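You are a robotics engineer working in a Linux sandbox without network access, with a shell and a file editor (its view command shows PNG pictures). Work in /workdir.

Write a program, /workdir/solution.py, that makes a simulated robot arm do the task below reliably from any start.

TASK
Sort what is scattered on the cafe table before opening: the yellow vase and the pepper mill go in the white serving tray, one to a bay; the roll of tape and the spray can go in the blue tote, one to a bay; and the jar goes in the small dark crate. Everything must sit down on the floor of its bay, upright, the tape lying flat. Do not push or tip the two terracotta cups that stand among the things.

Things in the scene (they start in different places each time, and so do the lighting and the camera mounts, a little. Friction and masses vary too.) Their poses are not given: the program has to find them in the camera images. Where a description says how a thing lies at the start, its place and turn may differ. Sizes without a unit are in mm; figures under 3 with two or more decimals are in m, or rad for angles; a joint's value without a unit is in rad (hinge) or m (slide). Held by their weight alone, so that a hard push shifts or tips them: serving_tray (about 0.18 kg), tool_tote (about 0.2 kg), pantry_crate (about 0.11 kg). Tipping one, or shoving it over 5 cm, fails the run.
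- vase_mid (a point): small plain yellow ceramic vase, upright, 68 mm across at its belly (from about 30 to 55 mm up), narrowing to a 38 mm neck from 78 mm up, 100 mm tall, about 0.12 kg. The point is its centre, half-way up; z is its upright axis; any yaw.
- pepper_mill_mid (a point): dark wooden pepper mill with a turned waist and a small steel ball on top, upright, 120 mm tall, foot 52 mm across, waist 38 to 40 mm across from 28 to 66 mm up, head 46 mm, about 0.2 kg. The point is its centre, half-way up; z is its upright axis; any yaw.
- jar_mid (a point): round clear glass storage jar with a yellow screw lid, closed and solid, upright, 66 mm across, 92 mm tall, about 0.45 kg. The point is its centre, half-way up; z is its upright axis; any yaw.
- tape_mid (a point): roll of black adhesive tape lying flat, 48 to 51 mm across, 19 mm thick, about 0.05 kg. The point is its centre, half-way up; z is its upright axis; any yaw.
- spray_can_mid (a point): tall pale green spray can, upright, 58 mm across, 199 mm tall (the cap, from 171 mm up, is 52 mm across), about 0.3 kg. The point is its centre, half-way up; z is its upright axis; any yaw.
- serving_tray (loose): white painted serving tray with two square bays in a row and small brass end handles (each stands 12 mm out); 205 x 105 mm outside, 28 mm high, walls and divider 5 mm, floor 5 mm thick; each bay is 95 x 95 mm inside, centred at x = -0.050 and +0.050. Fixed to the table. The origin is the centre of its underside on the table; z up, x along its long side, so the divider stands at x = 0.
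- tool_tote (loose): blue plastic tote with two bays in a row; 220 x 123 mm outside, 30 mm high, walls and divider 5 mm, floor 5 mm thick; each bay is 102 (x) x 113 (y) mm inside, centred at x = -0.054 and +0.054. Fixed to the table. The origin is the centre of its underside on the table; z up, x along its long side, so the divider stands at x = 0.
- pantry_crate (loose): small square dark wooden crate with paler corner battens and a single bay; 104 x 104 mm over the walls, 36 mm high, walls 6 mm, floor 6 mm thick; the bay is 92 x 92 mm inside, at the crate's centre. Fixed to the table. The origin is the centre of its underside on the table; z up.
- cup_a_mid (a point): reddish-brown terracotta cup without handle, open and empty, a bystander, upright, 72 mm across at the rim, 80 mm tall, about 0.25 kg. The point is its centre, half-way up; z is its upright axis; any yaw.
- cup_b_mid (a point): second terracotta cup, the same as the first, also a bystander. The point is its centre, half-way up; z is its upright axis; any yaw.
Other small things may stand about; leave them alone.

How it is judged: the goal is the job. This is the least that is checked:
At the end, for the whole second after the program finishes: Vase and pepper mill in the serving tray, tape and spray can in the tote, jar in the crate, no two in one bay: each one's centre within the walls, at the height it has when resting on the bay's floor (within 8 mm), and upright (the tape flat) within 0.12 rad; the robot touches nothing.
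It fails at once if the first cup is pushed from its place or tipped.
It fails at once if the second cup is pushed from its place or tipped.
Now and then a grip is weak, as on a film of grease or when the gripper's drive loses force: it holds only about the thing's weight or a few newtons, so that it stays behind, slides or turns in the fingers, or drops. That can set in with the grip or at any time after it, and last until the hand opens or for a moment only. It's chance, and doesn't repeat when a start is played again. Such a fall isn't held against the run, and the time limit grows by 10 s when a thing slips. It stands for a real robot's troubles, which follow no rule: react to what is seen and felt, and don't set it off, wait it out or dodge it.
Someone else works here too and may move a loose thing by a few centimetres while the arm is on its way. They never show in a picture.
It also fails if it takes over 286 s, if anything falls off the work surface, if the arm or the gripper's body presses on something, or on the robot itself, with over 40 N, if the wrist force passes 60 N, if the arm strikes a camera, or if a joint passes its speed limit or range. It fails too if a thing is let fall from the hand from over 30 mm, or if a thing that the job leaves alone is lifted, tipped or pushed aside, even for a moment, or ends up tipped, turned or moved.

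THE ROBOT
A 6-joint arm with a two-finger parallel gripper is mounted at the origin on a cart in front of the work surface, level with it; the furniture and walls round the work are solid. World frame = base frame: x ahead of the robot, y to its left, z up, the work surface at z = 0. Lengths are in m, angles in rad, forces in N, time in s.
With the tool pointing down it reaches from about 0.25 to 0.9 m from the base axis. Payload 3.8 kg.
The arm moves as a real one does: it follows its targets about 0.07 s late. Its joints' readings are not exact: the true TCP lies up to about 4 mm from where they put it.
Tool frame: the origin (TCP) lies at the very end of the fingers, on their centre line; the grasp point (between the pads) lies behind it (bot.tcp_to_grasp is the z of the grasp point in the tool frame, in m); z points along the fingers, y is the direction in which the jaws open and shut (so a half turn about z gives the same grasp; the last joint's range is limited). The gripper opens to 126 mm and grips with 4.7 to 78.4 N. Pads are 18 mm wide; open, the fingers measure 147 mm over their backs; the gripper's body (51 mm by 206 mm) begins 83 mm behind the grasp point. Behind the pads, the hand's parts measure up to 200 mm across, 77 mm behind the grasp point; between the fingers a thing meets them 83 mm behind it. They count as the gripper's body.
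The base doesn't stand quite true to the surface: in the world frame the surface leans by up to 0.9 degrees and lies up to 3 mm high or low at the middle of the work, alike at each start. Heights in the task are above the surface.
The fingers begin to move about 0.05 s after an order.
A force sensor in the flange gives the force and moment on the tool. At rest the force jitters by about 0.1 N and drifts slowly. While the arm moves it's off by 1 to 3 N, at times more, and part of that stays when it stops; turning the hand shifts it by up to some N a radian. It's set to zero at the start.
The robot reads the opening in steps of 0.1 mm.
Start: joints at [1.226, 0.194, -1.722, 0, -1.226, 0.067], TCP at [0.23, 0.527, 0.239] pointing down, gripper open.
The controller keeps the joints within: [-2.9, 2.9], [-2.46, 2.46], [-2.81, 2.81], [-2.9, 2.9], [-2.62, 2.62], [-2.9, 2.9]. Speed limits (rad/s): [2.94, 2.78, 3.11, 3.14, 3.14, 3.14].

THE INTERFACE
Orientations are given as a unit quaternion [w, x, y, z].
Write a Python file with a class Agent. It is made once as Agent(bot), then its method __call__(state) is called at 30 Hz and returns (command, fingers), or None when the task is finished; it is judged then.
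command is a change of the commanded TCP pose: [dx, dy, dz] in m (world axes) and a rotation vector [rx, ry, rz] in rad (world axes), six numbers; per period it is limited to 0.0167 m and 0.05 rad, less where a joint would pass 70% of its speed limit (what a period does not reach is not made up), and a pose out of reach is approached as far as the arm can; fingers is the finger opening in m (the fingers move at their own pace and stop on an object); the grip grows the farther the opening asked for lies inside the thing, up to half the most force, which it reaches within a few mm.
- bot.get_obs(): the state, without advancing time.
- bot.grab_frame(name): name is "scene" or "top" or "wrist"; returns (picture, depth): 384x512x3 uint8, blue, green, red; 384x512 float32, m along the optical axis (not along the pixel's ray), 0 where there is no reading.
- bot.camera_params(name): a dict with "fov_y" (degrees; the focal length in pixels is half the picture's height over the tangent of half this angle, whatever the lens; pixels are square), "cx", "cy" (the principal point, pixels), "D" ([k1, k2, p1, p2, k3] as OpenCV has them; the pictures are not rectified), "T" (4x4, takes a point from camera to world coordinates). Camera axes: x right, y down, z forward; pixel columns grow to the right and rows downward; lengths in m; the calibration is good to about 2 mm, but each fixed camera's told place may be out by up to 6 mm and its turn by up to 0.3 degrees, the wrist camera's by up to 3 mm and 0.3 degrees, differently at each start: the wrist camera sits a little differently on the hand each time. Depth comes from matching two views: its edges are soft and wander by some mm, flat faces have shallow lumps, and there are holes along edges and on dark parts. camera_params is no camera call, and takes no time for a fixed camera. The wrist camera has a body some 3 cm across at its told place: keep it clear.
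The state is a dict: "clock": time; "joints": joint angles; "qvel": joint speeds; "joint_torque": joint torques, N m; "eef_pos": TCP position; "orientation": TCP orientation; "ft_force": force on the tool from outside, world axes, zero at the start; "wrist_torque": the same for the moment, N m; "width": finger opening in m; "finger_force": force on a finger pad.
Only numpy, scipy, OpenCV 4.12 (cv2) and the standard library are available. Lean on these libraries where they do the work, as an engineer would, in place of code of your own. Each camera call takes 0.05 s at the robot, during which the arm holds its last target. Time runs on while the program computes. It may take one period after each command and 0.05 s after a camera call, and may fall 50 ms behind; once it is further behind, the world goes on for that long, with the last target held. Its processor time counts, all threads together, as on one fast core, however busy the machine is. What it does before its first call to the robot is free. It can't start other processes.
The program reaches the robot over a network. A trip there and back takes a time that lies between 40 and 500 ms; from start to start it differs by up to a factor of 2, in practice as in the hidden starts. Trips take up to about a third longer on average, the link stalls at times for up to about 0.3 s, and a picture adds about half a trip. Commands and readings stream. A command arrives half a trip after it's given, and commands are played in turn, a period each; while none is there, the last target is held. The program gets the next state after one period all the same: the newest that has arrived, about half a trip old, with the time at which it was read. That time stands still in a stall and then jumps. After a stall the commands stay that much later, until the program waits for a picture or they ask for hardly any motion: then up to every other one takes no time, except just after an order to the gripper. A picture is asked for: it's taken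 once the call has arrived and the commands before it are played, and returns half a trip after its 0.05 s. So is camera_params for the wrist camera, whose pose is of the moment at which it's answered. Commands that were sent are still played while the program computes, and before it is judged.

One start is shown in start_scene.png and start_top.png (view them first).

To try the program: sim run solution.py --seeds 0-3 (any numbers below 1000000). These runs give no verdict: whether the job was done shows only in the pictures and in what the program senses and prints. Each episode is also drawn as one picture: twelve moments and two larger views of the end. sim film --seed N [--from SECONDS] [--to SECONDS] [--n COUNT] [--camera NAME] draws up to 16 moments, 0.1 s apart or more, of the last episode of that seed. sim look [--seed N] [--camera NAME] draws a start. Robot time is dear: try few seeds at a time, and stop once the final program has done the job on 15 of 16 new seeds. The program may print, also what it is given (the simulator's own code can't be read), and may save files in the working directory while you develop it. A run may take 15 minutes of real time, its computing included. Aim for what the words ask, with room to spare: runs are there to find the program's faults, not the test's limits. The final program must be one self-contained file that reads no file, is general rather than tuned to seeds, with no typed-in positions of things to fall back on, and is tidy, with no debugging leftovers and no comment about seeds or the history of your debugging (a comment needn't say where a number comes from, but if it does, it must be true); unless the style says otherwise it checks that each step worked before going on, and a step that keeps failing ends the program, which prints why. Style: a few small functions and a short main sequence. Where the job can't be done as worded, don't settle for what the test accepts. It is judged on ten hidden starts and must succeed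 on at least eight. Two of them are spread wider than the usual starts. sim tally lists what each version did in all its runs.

```bash
cd /workdir; ls -la; sim --help; nproc; python3 -V
```

View /workdir/start_scene.png

View /workdir/start_top.png

```text
total 524
drwxr-xr-x  3 agent agent   4096 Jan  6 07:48 .
drwxr-xr-x 23 root  root    4096 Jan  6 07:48 ..
drwxr-xr-x  2 agent agent   4096 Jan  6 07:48 pics
-rw-r--r--  1 agent agent 295642 Jan  1  1970 start_scene.png
-rw-r--r--  1 agent agent 222064 Jan  1  1970 start_top.png
usage: sim [-h] {run,look,film,tally} ...

positional arguments:
  {run,look,film,tally}

options:
  -h, --help            show this help message and exit
4
Python 3.13.15
```

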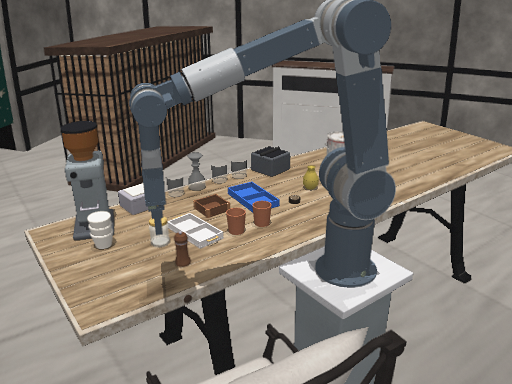

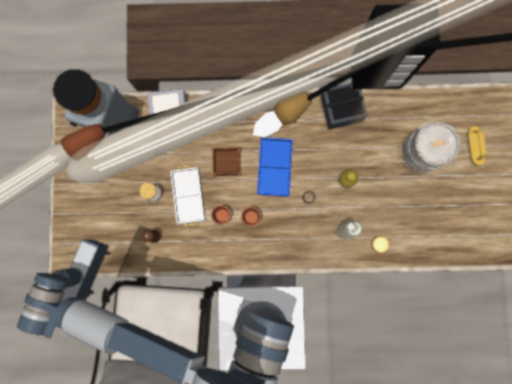

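```bash
cd /workdir; sim run --help; sim look --help; sim film --help; sim tally; ls pics; python3 -c "
import cv2
for n in ['scene','top']:
    i=cv2.imread(f'start_{n}.png');print(i.shape);cv2.imwrite(f'/tmp/{n}.png',cv2.resize(i,None,fx=3,fy=3,interpolation=cv2.INTER_CUBIC))
"
```

View /tmp/scene.png

View /tmp/top.png

```text
usage: sim run [-h] [--seeds SEEDS] [--film] program

positional arguments:
  program

options:
  -h, --help     show this help message and exit
  --seeds SEEDS
  --film
usage: sim look [-h] [--seed SEED] [--camera CAMERA]

options:
  -h, --help       show this help message and exit
  --seed SEED
  --camera CAMERA
usage: sim film [-h] [--seed SEED] [--from START] [--to STOP] [--n N]
                [--camera CAMERA]

options:
  -h, --help       show this help message and exit
  --seed SEED
  --from START
  --to STOP
  --n N
  --camera CAMERA
no runs yet
(384, 512, 3)
(384, 512, 3)
```

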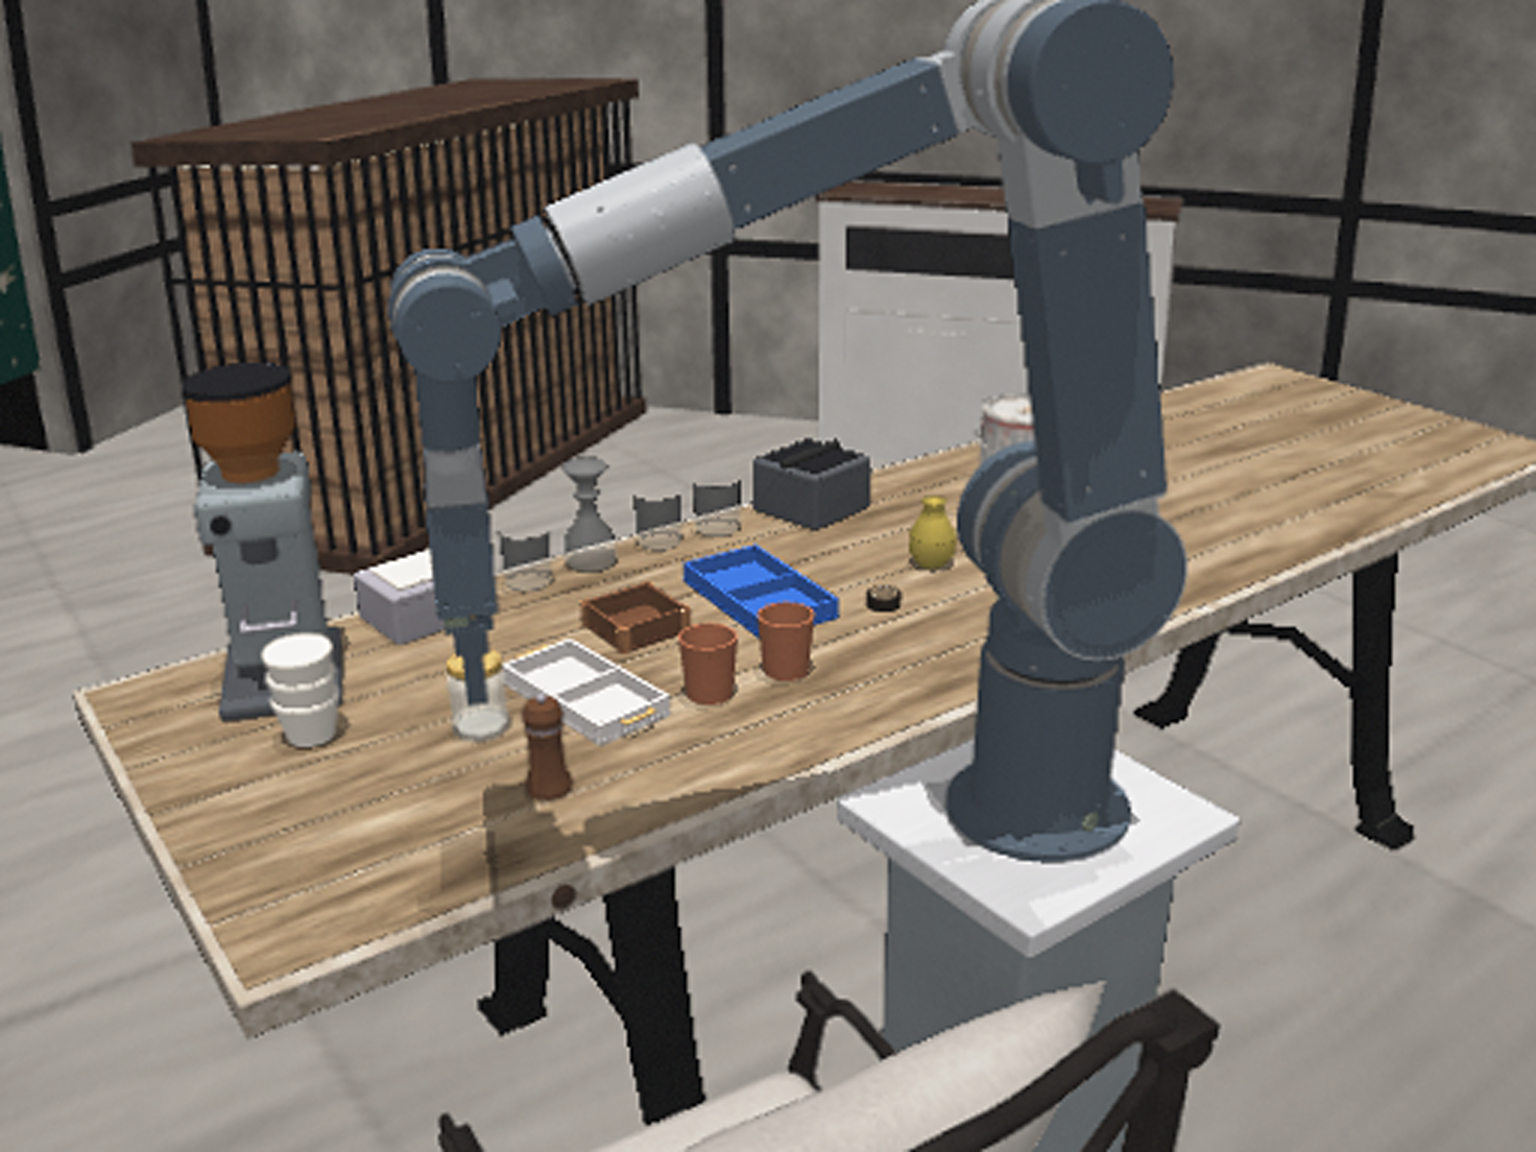

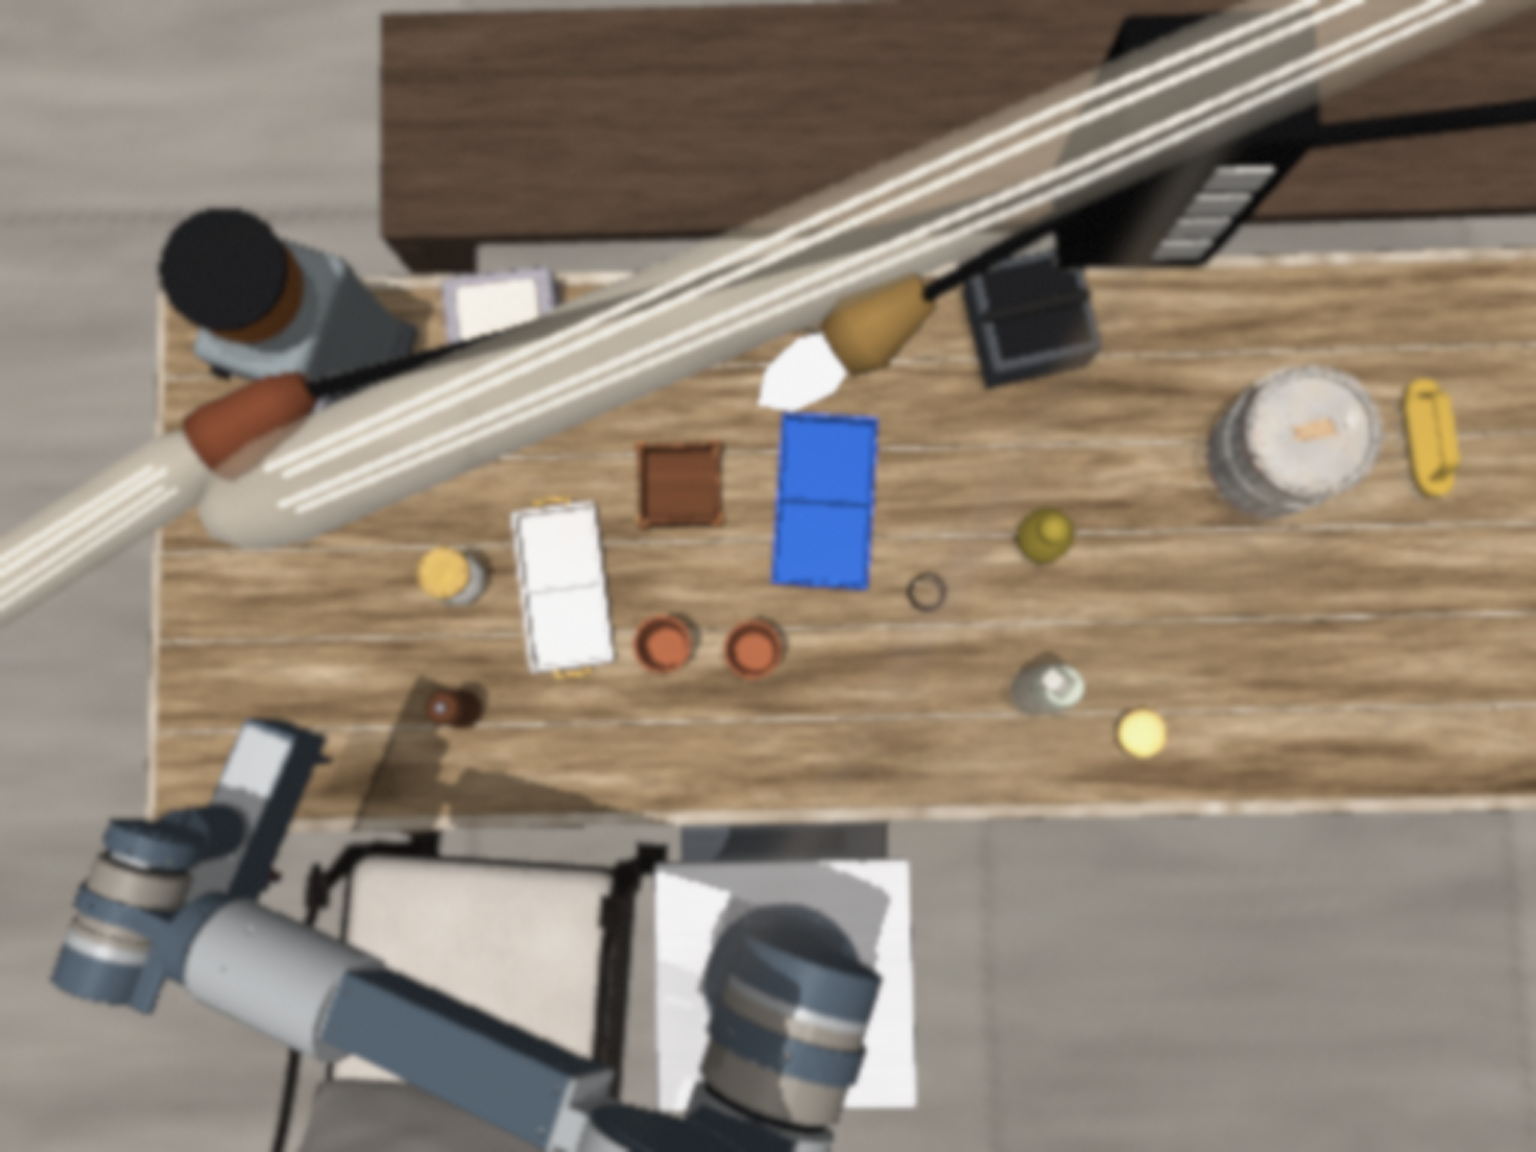

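```bash
cd /workdir; for s in 1 2 3 4 5 6 7 8 9; do sim look --seed $s --camera top; done; sim look --seed 1 --camera wrist; ls pics
```

```text
picture: /workdir/pics/look_1.png
picture: /workdir/pics/look_2.png
picture: /workdir/pics/look_3.png
picture: /workdir/pics/look_4.png
picture: /workdir/pics/look_5.png
picture: /workdir/pics/look_6.png
picture: /workdir/pics/look_7.png
picture: /workdir/pics/look_8.png
picture: /workdir/pics/look_9.png
picture: /workdir/pics/look_10.png
look_1.png
look_10.png
look_2.png
look_3.png
look_4.png
look_5.png
look_6.png
look_7.png
look_8.png
look_9.png
```

```bash
cd /workdir; python3 -c "
import cv2,numpy as np
I=[cv2.imread(f'pics/look_{i}.png') for i in range(1,11)]
print([i.shape for i in I])
I=[cv2.resize(i,(640,480)) for i in I]
cv2.imwrite('/tmp/m.png',np.vstack([np.hstack(I[3*k:3*k+3]) for k in range(3)]))
"
```

View /tmp/m.png

View /workdir/pics/look_10.png

```text
[(384, 512, 3), (384, 512, 3), (384, 512, 3), (384, 512, 3), (384, 512, 3), (384, 512, 3), (384, 512, 3), (384, 512, 3), (384, 512, 3), (384, 512, 3)]
```

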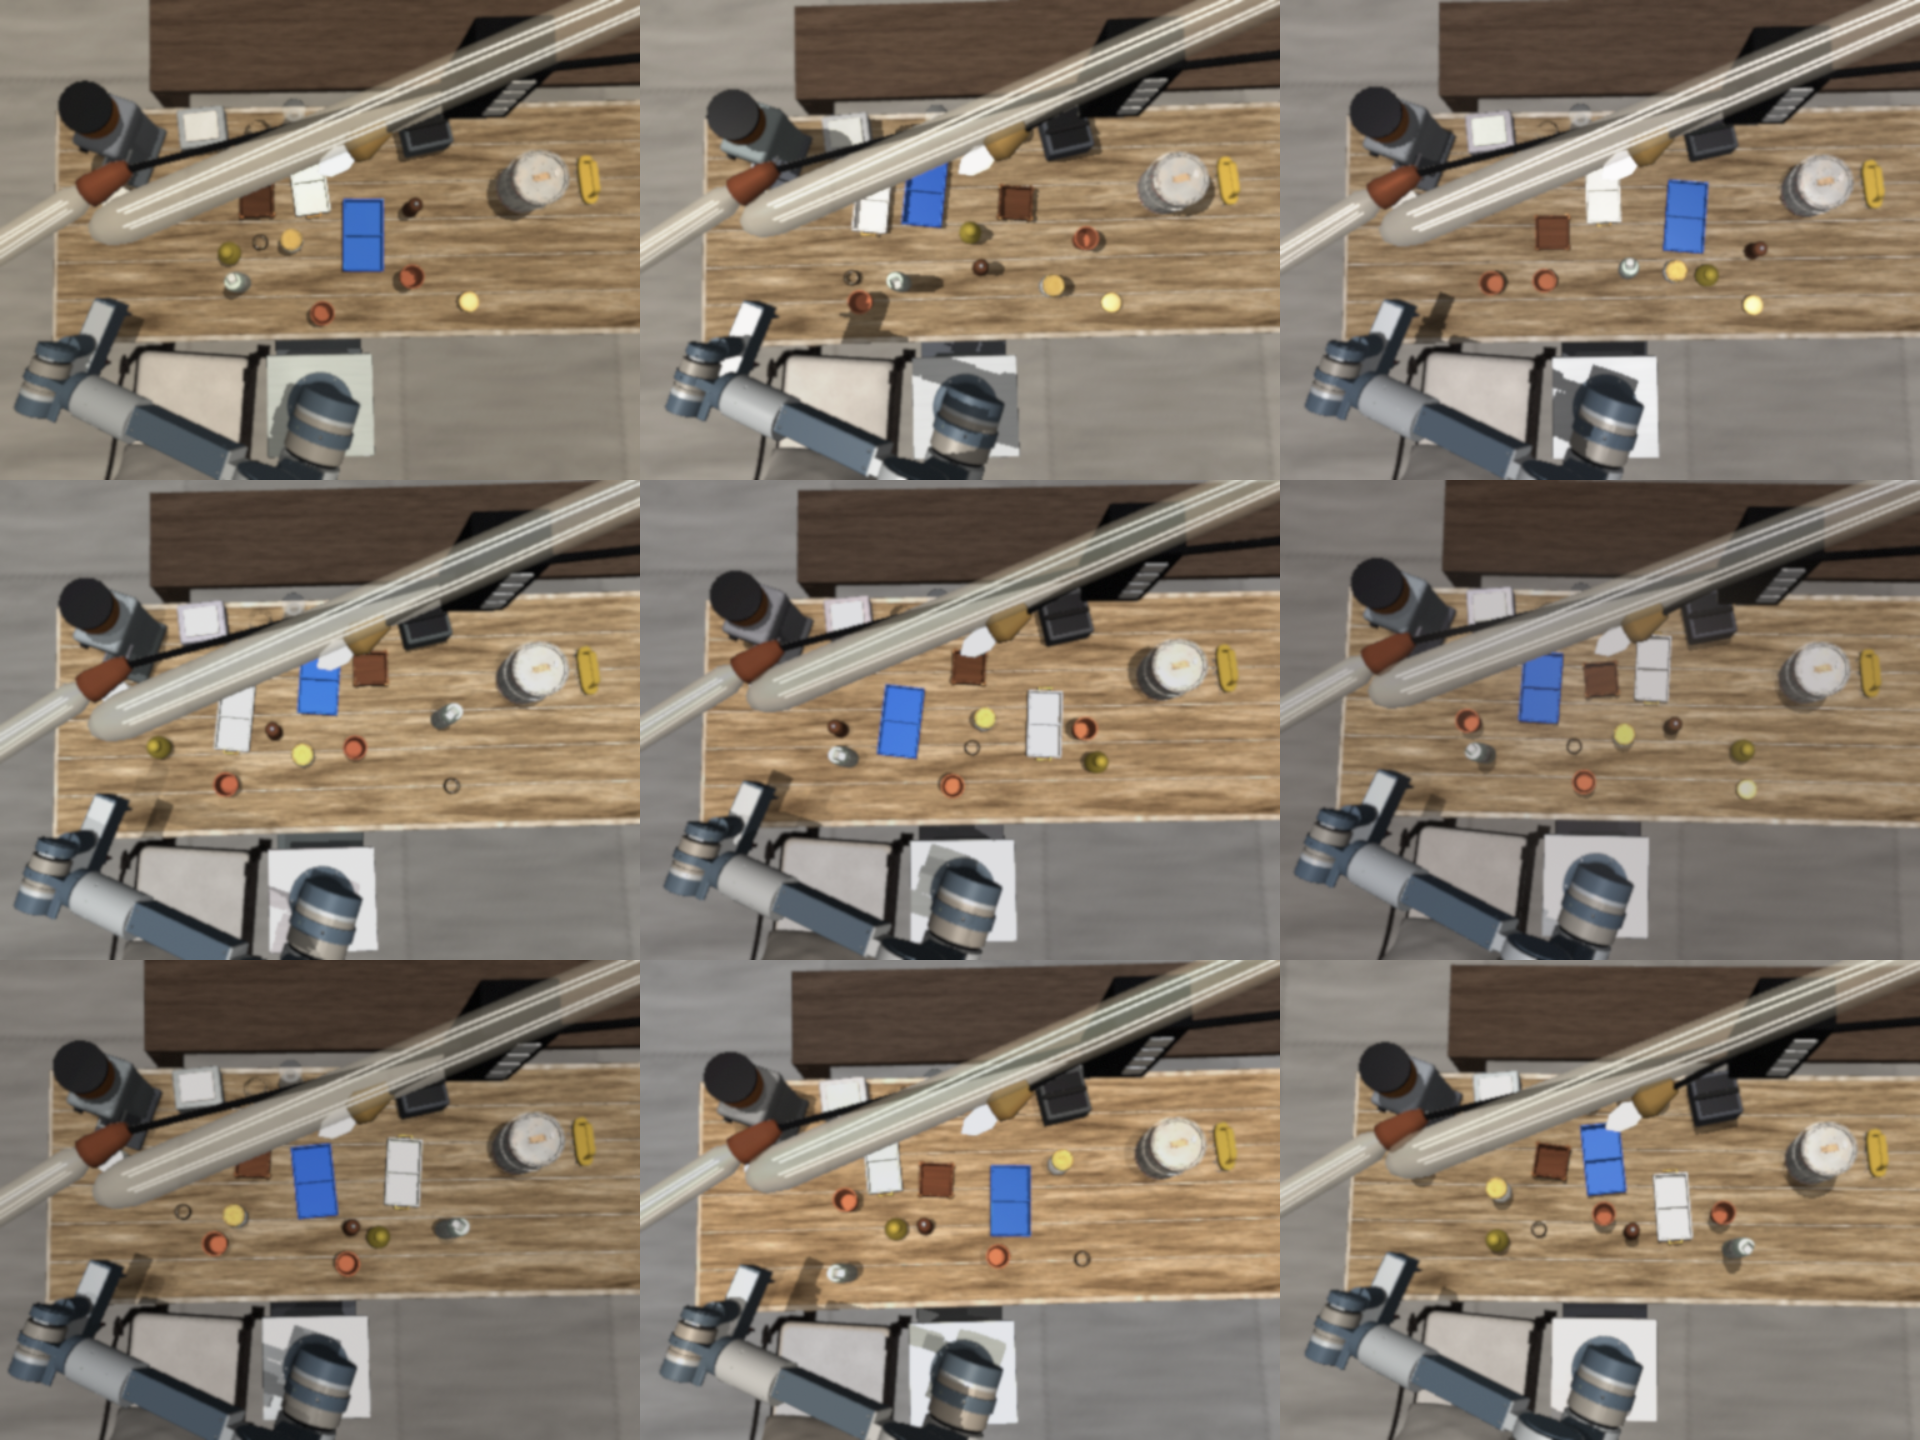

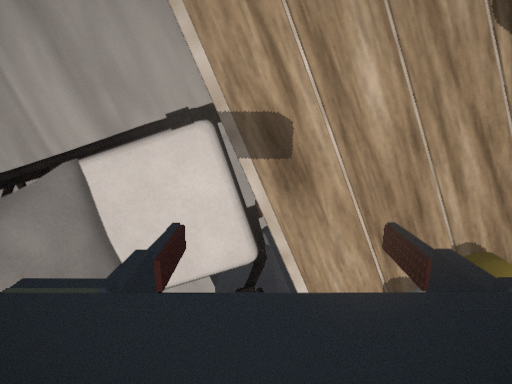

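```bash
cd /workdir; mkdir -p dev data; cat > dev/probe0.py <<'E'
import numpy as np, pickle
class Agent:
    def __init__(s,bot): s.bot=bot; s.n=0
    def __call__(s,st):
        b=s.bot
        print(st, b.tcp_to_grasp, [a for a in dir(b) if not a.startswith('_')])
        out={'st':st}
        for n in ['scene','top','wrist']:
            t0=b.get_obs()['clock']
            p=b.camera_params(n); t1=b.get_obs()['clock']; f=b.grab_frame(n); out[n]=(p,f); print(n,p,t0,t1,b.get_obs()['clock'])
        pickle.dump(out,open('/workdir/data/p0.pkl','wb'))
        return None
E
sim run dev/probe0.py --seeds 1; ls data pics
```

```text
seed 1: ran (3.55 s)
  peaks (forces smoothed over 0.04 s; joint_speed as a share of its limit): {'wrist_N': 0.07, 'joint_speed': 0.0}
  printed:
    {'clock': 0.0, 'joints': array([ 1.22620435e+00,  1.94223625e-01, -1.72334556e+00,  6.93071186e-05,
           -1.22569250e+00,  6.72059897e-02]), 'qvel': array([-2.48884176e-04,  8.52543171e-05,  1.07815885e-02, -2.11332174e-04,
            4.72429212e-04,  4.07418124e-04]), 'joint_torque': array([-6.96851908e-02, -5.14899377e+01,  3.42934014e+01, -9.09215461e-01,
           -3.23966476e-02,  4.80127238e-03]), 'eef_pos': array([0.22994928, 0.52642793, 0.23763641]), 'orientation': array([ 4.76827956e-04,  8.36743149e-01,  5.47594928e-01, -6.85648278e-04]), 'ft_force': array([0., 0., 0.]), 'wrist_torque': array([0.01467164, 0.00978053, 0.00552843]), 'finger_force': 0.0, 'width': 0.126208} -0.0115 ['IKError', 'camera_params', 'get_obs', 'grab_frame', 'tcp_to_grasp']
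    scene {'fov_y': 44.086066289397465, 'cx': 257.53275789204054, 'cy': 193.55644414454005, 'D': array([-0.15504046,  0.        ,  0.        ,  0.        ,  0.        ]), 'T': array([[-0.58173607, -0.34739895,  0.73545708, -0.8460358 ],
           [-0.81332109,  0.25910595, -0.52093465,  0.97016252],
           [-0.00958916, -0.90120923, -0.43327817,  0.86937119],
           [ 0.        ,  0.        ,  0.        ,  1.        ]])} 0.0 0.0 0.425
    top {'fov_y': 45.40205336800981, 'cx': 255.4506034992422, 'cy': 200.59256748177202, 'D': array([0.03016469, 0.        , 0.        , 0.        , 0.        ]), 'T': array([[-1.92704072e-02, -9.97046331e-01,  7.43455843e-02,
             3.29566844e-01],
           [-9.99809229e-01,  1.94539796e-02,  1.74573865e-03,
            -1.94593520e-03],
           [-3.18689980e-03, -7.42977603e-02, -9.97231010e-01,
             1.75710351e+00],
           [ 0.00000000e+00,  0.00000000e+00,  0.00000000e+00,
             1.00000000e+00]])} 0.425 0.425 1.0167
    wrist {'fov_y': 65.45038959623622, 'cx': 257.6205431015454, 'cy': 191.12912870142378, 'D': array([-0.00721729,  0.        ,  0.        ,  0.        ,  0.        ]), 'T': array([[ 0.91621518, -0.38780729, -0.10077329,  0.24279197],
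           [-0.40068495, -0.88748423, -0.22764734,  0.60253263],
           [-0.0011514 ,  0.24895228, -0.96851507,  0.41782573],
           [ 0.        ,  0.        ,  0.        ,  1.        ]])} 1.0167 1.4333 2.05
1 run
data:
p0.pkl

pics:
look_1.png
look_10.png
look_2.png
look_3.png
look_4.png
look_5.png
look_6.png
look_7.png
look_8.png
look_9.png
```

```bash
cd /workdir; cat > dev/v0.py <<'E'
import pickle,numpy as np,cv2
from scipy.spatial.transform import Rotation as R
o=pickle.load(open('data/p0.pkl','rb'))
st=o['st'];q=st['orientation'];Rt=R.from_quat(q,scalar_first=True).as_matrix()
T=np.eye(4);T[:3,:3]=Rt;T[:3,3]=st['eef_pos']
np.set_printoptions(precision=4,suppress=True)
print(T);print(np.linalg.inv(T)@o['wrist'][0]['T'])
def cloud(p,d):
    f=192/np.tan(np.radians(p['fov_y']/2));K=np.array([[f,0,p['cx']],[0,f,p['cy']],[0,0,1]])
    uv=np.stack(np.meshgrid(np.arange(512.),np.arange(384.)),-1).reshape(-1,1,2)
    n=cv2.undistortPoints(uv,K,p['D']).reshape(384,512,2)
    P=np.dstack([n*d[...,None],d]);return P@p['T'][:3,:3].T+p['T'][:3,3]
rows=[]
for n in ['scene','top','wrist']:
    p,(im,d)=o[n];P=cloud(p,d)
    z=cv2.applyColorMap(np.clip((P[...,2]+.02)/.22*255,0,255).astype('uint8'),cv2.COLORMAP_TURBO);z[d==0]=0
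    z2=cv2.applyColorMap(np.clip((P[...,2])/1.6*255,0,255).astype('uint8'),cv2.COLORMAP_TURBO);z2[d==0]=0
    rows.append(np.hstack([im,z,z2]))
    if n=='top':
        for u,v in [(100,175),(150,155),(270,130),(70,80),(430,145),(300,110)]: print(u,v,P[v,u])
cv2.imwrite('/tmp/m.png',np.vstack(rows))
E
python3 dev/v0.py
```

View /tmp/m.png

```text
[[ 0.4003  0.9164 -0.0006  0.2299]
 [ 0.9164 -0.4003 -0.0015  0.5264]
 [-0.0017  0.     -1.      0.2376]
 [ 0.      0.      0.      1.    ]]
[[-0.0004 -0.9689 -0.2473  0.0746]
 [ 1.     -0.0001 -0.0013 -0.0187]
 [ 0.0012 -0.2473  0.9689 -0.1803]
 [ 0.      0.      0.      1.    ]]
100 175 [0.3933 0.1563 1.2929]
150 155 [0.4121 0.1045 1.2977]
270 130 [ 0.5044 -0.0273  0.9979]
70 80 [0.8048 0.5505 0.4011]
430 145 [ 0.6364 -0.623   0.1358]
300 110 [ 0.4569 -0.0488  1.2919]
```

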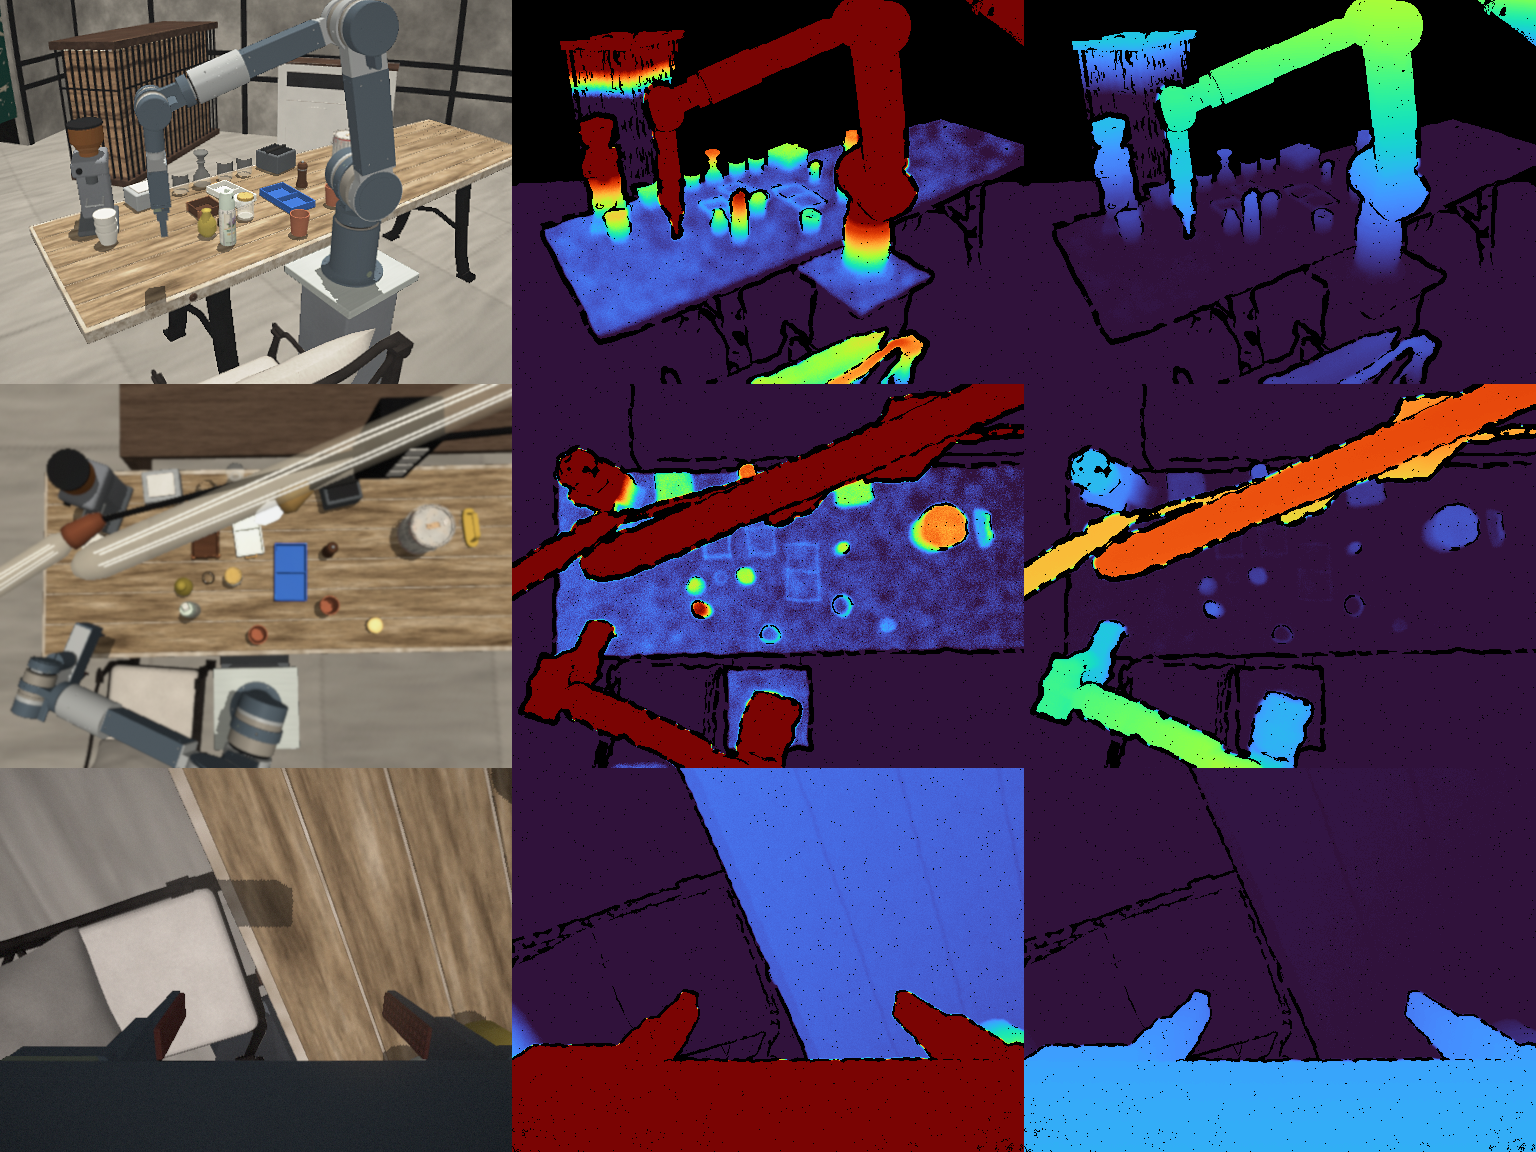

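```bash
cd /workdir; cat > dev/probe1.py <<'E'
import numpy as np, pickle, time, os
from scipy.spatial.transform import Rotation as R
def down(yaw): return R.from_euler('z',yaw)*R.from_euler('x',np.pi)
class Agent:
    def __init__(s,bot): s.bot=bot; s.g=s.main(); s.log=[]; s.w=0.126; s.fr=[]
    def __call__(s,st):
        s.st=st; s.log.append(st)
        c=next(s.g,None)
        return None if c is None else (c,s.w)
    def move(s,p,r):
        p0=s.st['eef_pos'];r0=R.from_quat(s.st['orientation'],scalar_first=True)
        d=np.r_[np.array(p)-p0,(r*r0.inv()).as_rotvec()]
        n=int(30*max(0.4,1.6*np.linalg.norm(d[:3])/.35,1.6*np.linalg.norm(d[3:])/1.2))
        u=np.linspace(0,1,n+1);u=(1-np.cos(np.pi*u))/2
        for k in np.diff(u): yield d*k
        for i in range(25): yield np.zeros(6)
        print(np.round(s.st['eef_pos']-p,4),s.st['clock'],s.st['joints'].round(2),s.st['ft_force'].round(2))
    def snap(s):
        f=s.bot.grab_frame('wrist');p=s.bot.camera_params('wrist');s.fr.append((p,f,s.bot.get_obs()))
    def main(s):
        s.top=(s.bot.camera_params('top'),s.bot.grab_frame('top'))
        for p in [(.46,.28,.35),(.48,0,.35),(.46,-.28,.35)]:
            yield from s.move(p,down(0)); s.snap()
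        for p in [(.42,-.15,.24),(.42,.15,.24)]:
            yield from s.move(p,down(0)); s.snap()
        if not os.path.exists('/workdir/data/s_0.pkl'):
            s.w=0.06
            yield from s.move((.5,.1,.3),R.from_euler('y',-.6)*down(0.5)); s.snap()
            yield from s.move((.5,0,.3),R.from_euler('x',-.8)*down(-0.5)); s.snap()
            yield from s.move((.5,0,.3),R.from_euler('x',.8)*down(0.)); s.snap()
        i=0
        while os.path.exists(f'/workdir/data/s_{i}.pkl'): i+=1
        pickle.dump(dict(fr=s.fr,log=s.log,top=s.top),open(f'/workdir/data/s_{i}.pkl','wb'))
E
sim run dev/probe1.py --seeds 1; sim run dev/probe1.py --seeds 2-4; ls data pics
```

```text
seed 1: ran (27.77 s)
  peaks (forces smoothed over 0.04 s; joint_speed as a share of its limit): {'wrist_N': 2.48, 'joint_speed': 0.5}
  printed:
    [ 0.0002 -0.0001  0.0007] 2.8417 [ 0.62  0.06 -1.65  0.   -1.43  0.62] [-4.25  0.72 -0.23]
    [0.0003 0.     0.0003] 5.9667 [ 0.08 -0.07 -1.78 -0.   -1.43  0.08] [-4.64  0.6   0.06]
    [-0.0013  0.0005  0.0004] 9.075 [-0.47  0.05 -1.65 -0.   -1.43 -0.48] [-4.02 -0.17 -0.14]
    [ 0.0014  0.0002 -0.0006] 11.6917 [-0.26 -0.08 -2.01  0.   -1.21 -0.26] [-3.57 -0.39 -0.38]
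    [-0.0006  0.0014  0.0001] 14.9083 [ 0.43 -0.09 -2.01 -0.   -1.21  0.43] [-4.03  0.42  0.06]
    [ 0.0007 -0.0008  0.0009] 17.7583 [ 0.43 -0.39 -2.29 -0.36 -0.72  0.14] [-3.74  0.15 -0.86]
    [-0.0005 -0.0012 -0.0007] 21.1833 [ 0.51  0.19 -1.88 -0.68 -1.54  1.2 ] [-4.45  3.5  -0.05]
    [0.0001 0.0005 0.0006] 25.2667 [-0.42  0.19 -1.74  0.72 -1.59 -0.55] [-3.19 -0.8  -2.57]
seed 1 drawn, picture: /workdir/pics/film_2_1.png
1 run
seed 2: ran (17.32 s)
  peaks (forces smoothed over 0.04 s; joint_speed as a share of its limit): {'wrist_N': 1.94, 'joint_speed': 0.28}
  printed:
    [ 0.0001 -0.0003  0.0005] 2.8333 [ 0.62  0.06 -1.65  0.   -1.43  0.62] [-1.26 -0.77 -0.13]
    [-0.0002 -0.0004  0.0007] 5.8917 [ 0.08 -0.07 -1.78 -0.   -1.43  0.08] [-1.45 -0.52  0.36]
    [ 0.0004  0.0013 -0.0006] 9.05 [-0.47  0.06 -1.65  0.   -1.43 -0.47] [-0.49 -1.17 -0.62]
    [-0.0013 -0.0004  0.0002] 11.65 [-0.26 -0.09 -2.01  0.   -1.21 -0.26] [-1.43 -1.83  0.14]
    [ 0.0007  0.0019 -0.0001] 14.8333 [ 0.43 -0.08 -2.01  0.   -1.21  0.43] [-1.01 -1.35 -0.29]
seed 3: ran (16.78 s)
  peaks (forces smoothed over 0.04 s; joint_speed as a share of its limit): {'wrist_N': 2.2, 'joint_speed': 0.28}; upsets: ['vase was moved 25 mm at 10.6 s']
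  printed:
    [ 0.0002 -0.0001  0.0006] 2.8 [ 0.62  0.06 -1.65  0.   -1.43  0.62] [-0.05 -1.79 -1.1 ]
    [ 0.0001 -0.0001  0.0004] 5.8417 [ 0.08 -0.07 -1.78 -0.   -1.43  0.08] [ 0.55 -1.51 -0.88]
    [-0.0008  0.0012 -0.0004] 8.8 [-0.47  0.06 -1.65  0.   -1.43 -0.48] [-0.53 -0.75 -1.07]
    [ 0.0011 -0.0015  0.0005] 11.2833 [-0.26 -0.08 -2.01  0.   -1.21 -0.26] [-0.04 -1.86 -1.35]
    [-0.0008  0.0025 -0.0003] 14.425 [ 0.44 -0.08 -2.01  0.   -1.21  0.43] [ 0.08 -1.37 -1.02]
seed 4: ran (18.34 s)
  peaks (forces smoothed over 0.04 s; joint_speed as a share of its limit): {'wrist_N': 2.21, 'joint_speed': 0.28}
  printed:
    [ 0.0001 -0.0005  0.0005] 2.875 [ 0.62  0.06 -1.65  0.   -1.43  0.62] [0.1  3.7  0.39]
    [0.0003 0.0003 0.0005] 6.2667 [ 0.08 -0.07 -1.78 -0.   -1.43  0.08] [ 0.49  3.65 -0.28]
    [-0.0011  0.0014  0.    ] 9.5167 [-0.47  0.05 -1.65  0.   -1.43 -0.48] [0.52 3.47 0.48]
    [ 0.001  -0.0013 -0.0004] 12.3583 [-0.26 -0.08 -2.01  0.   -1.21 -0.26] [1.01 3.26 0.33]
    [-0.0005  0.0021  0.0002] 15.7083 [ 0.44 -0.09 -2.01 -0.   -1.21  0.43] [0.   2.72 0.57]
seed 2 drawn, picture: /workdir/pics/film_5_2.png
seed 3 drawn, picture: /workdir/pics/film_5_3.png
seed 4 drawn, picture: /workdir/pics/film_5_4.png
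3 run
data:
p0.pkl
s_0.pkl
s_1.pkl
s_2.pkl
s_3.pkl

pics:
film_2_1.png
film_5_2.png
film_5_3.png
film_5_4.png
look_1.png
look_10.png
look_2.png
look_3.png
look_4.png
look_5.png
look_6.png
look_7.png
look_8.png
look_9.png
```

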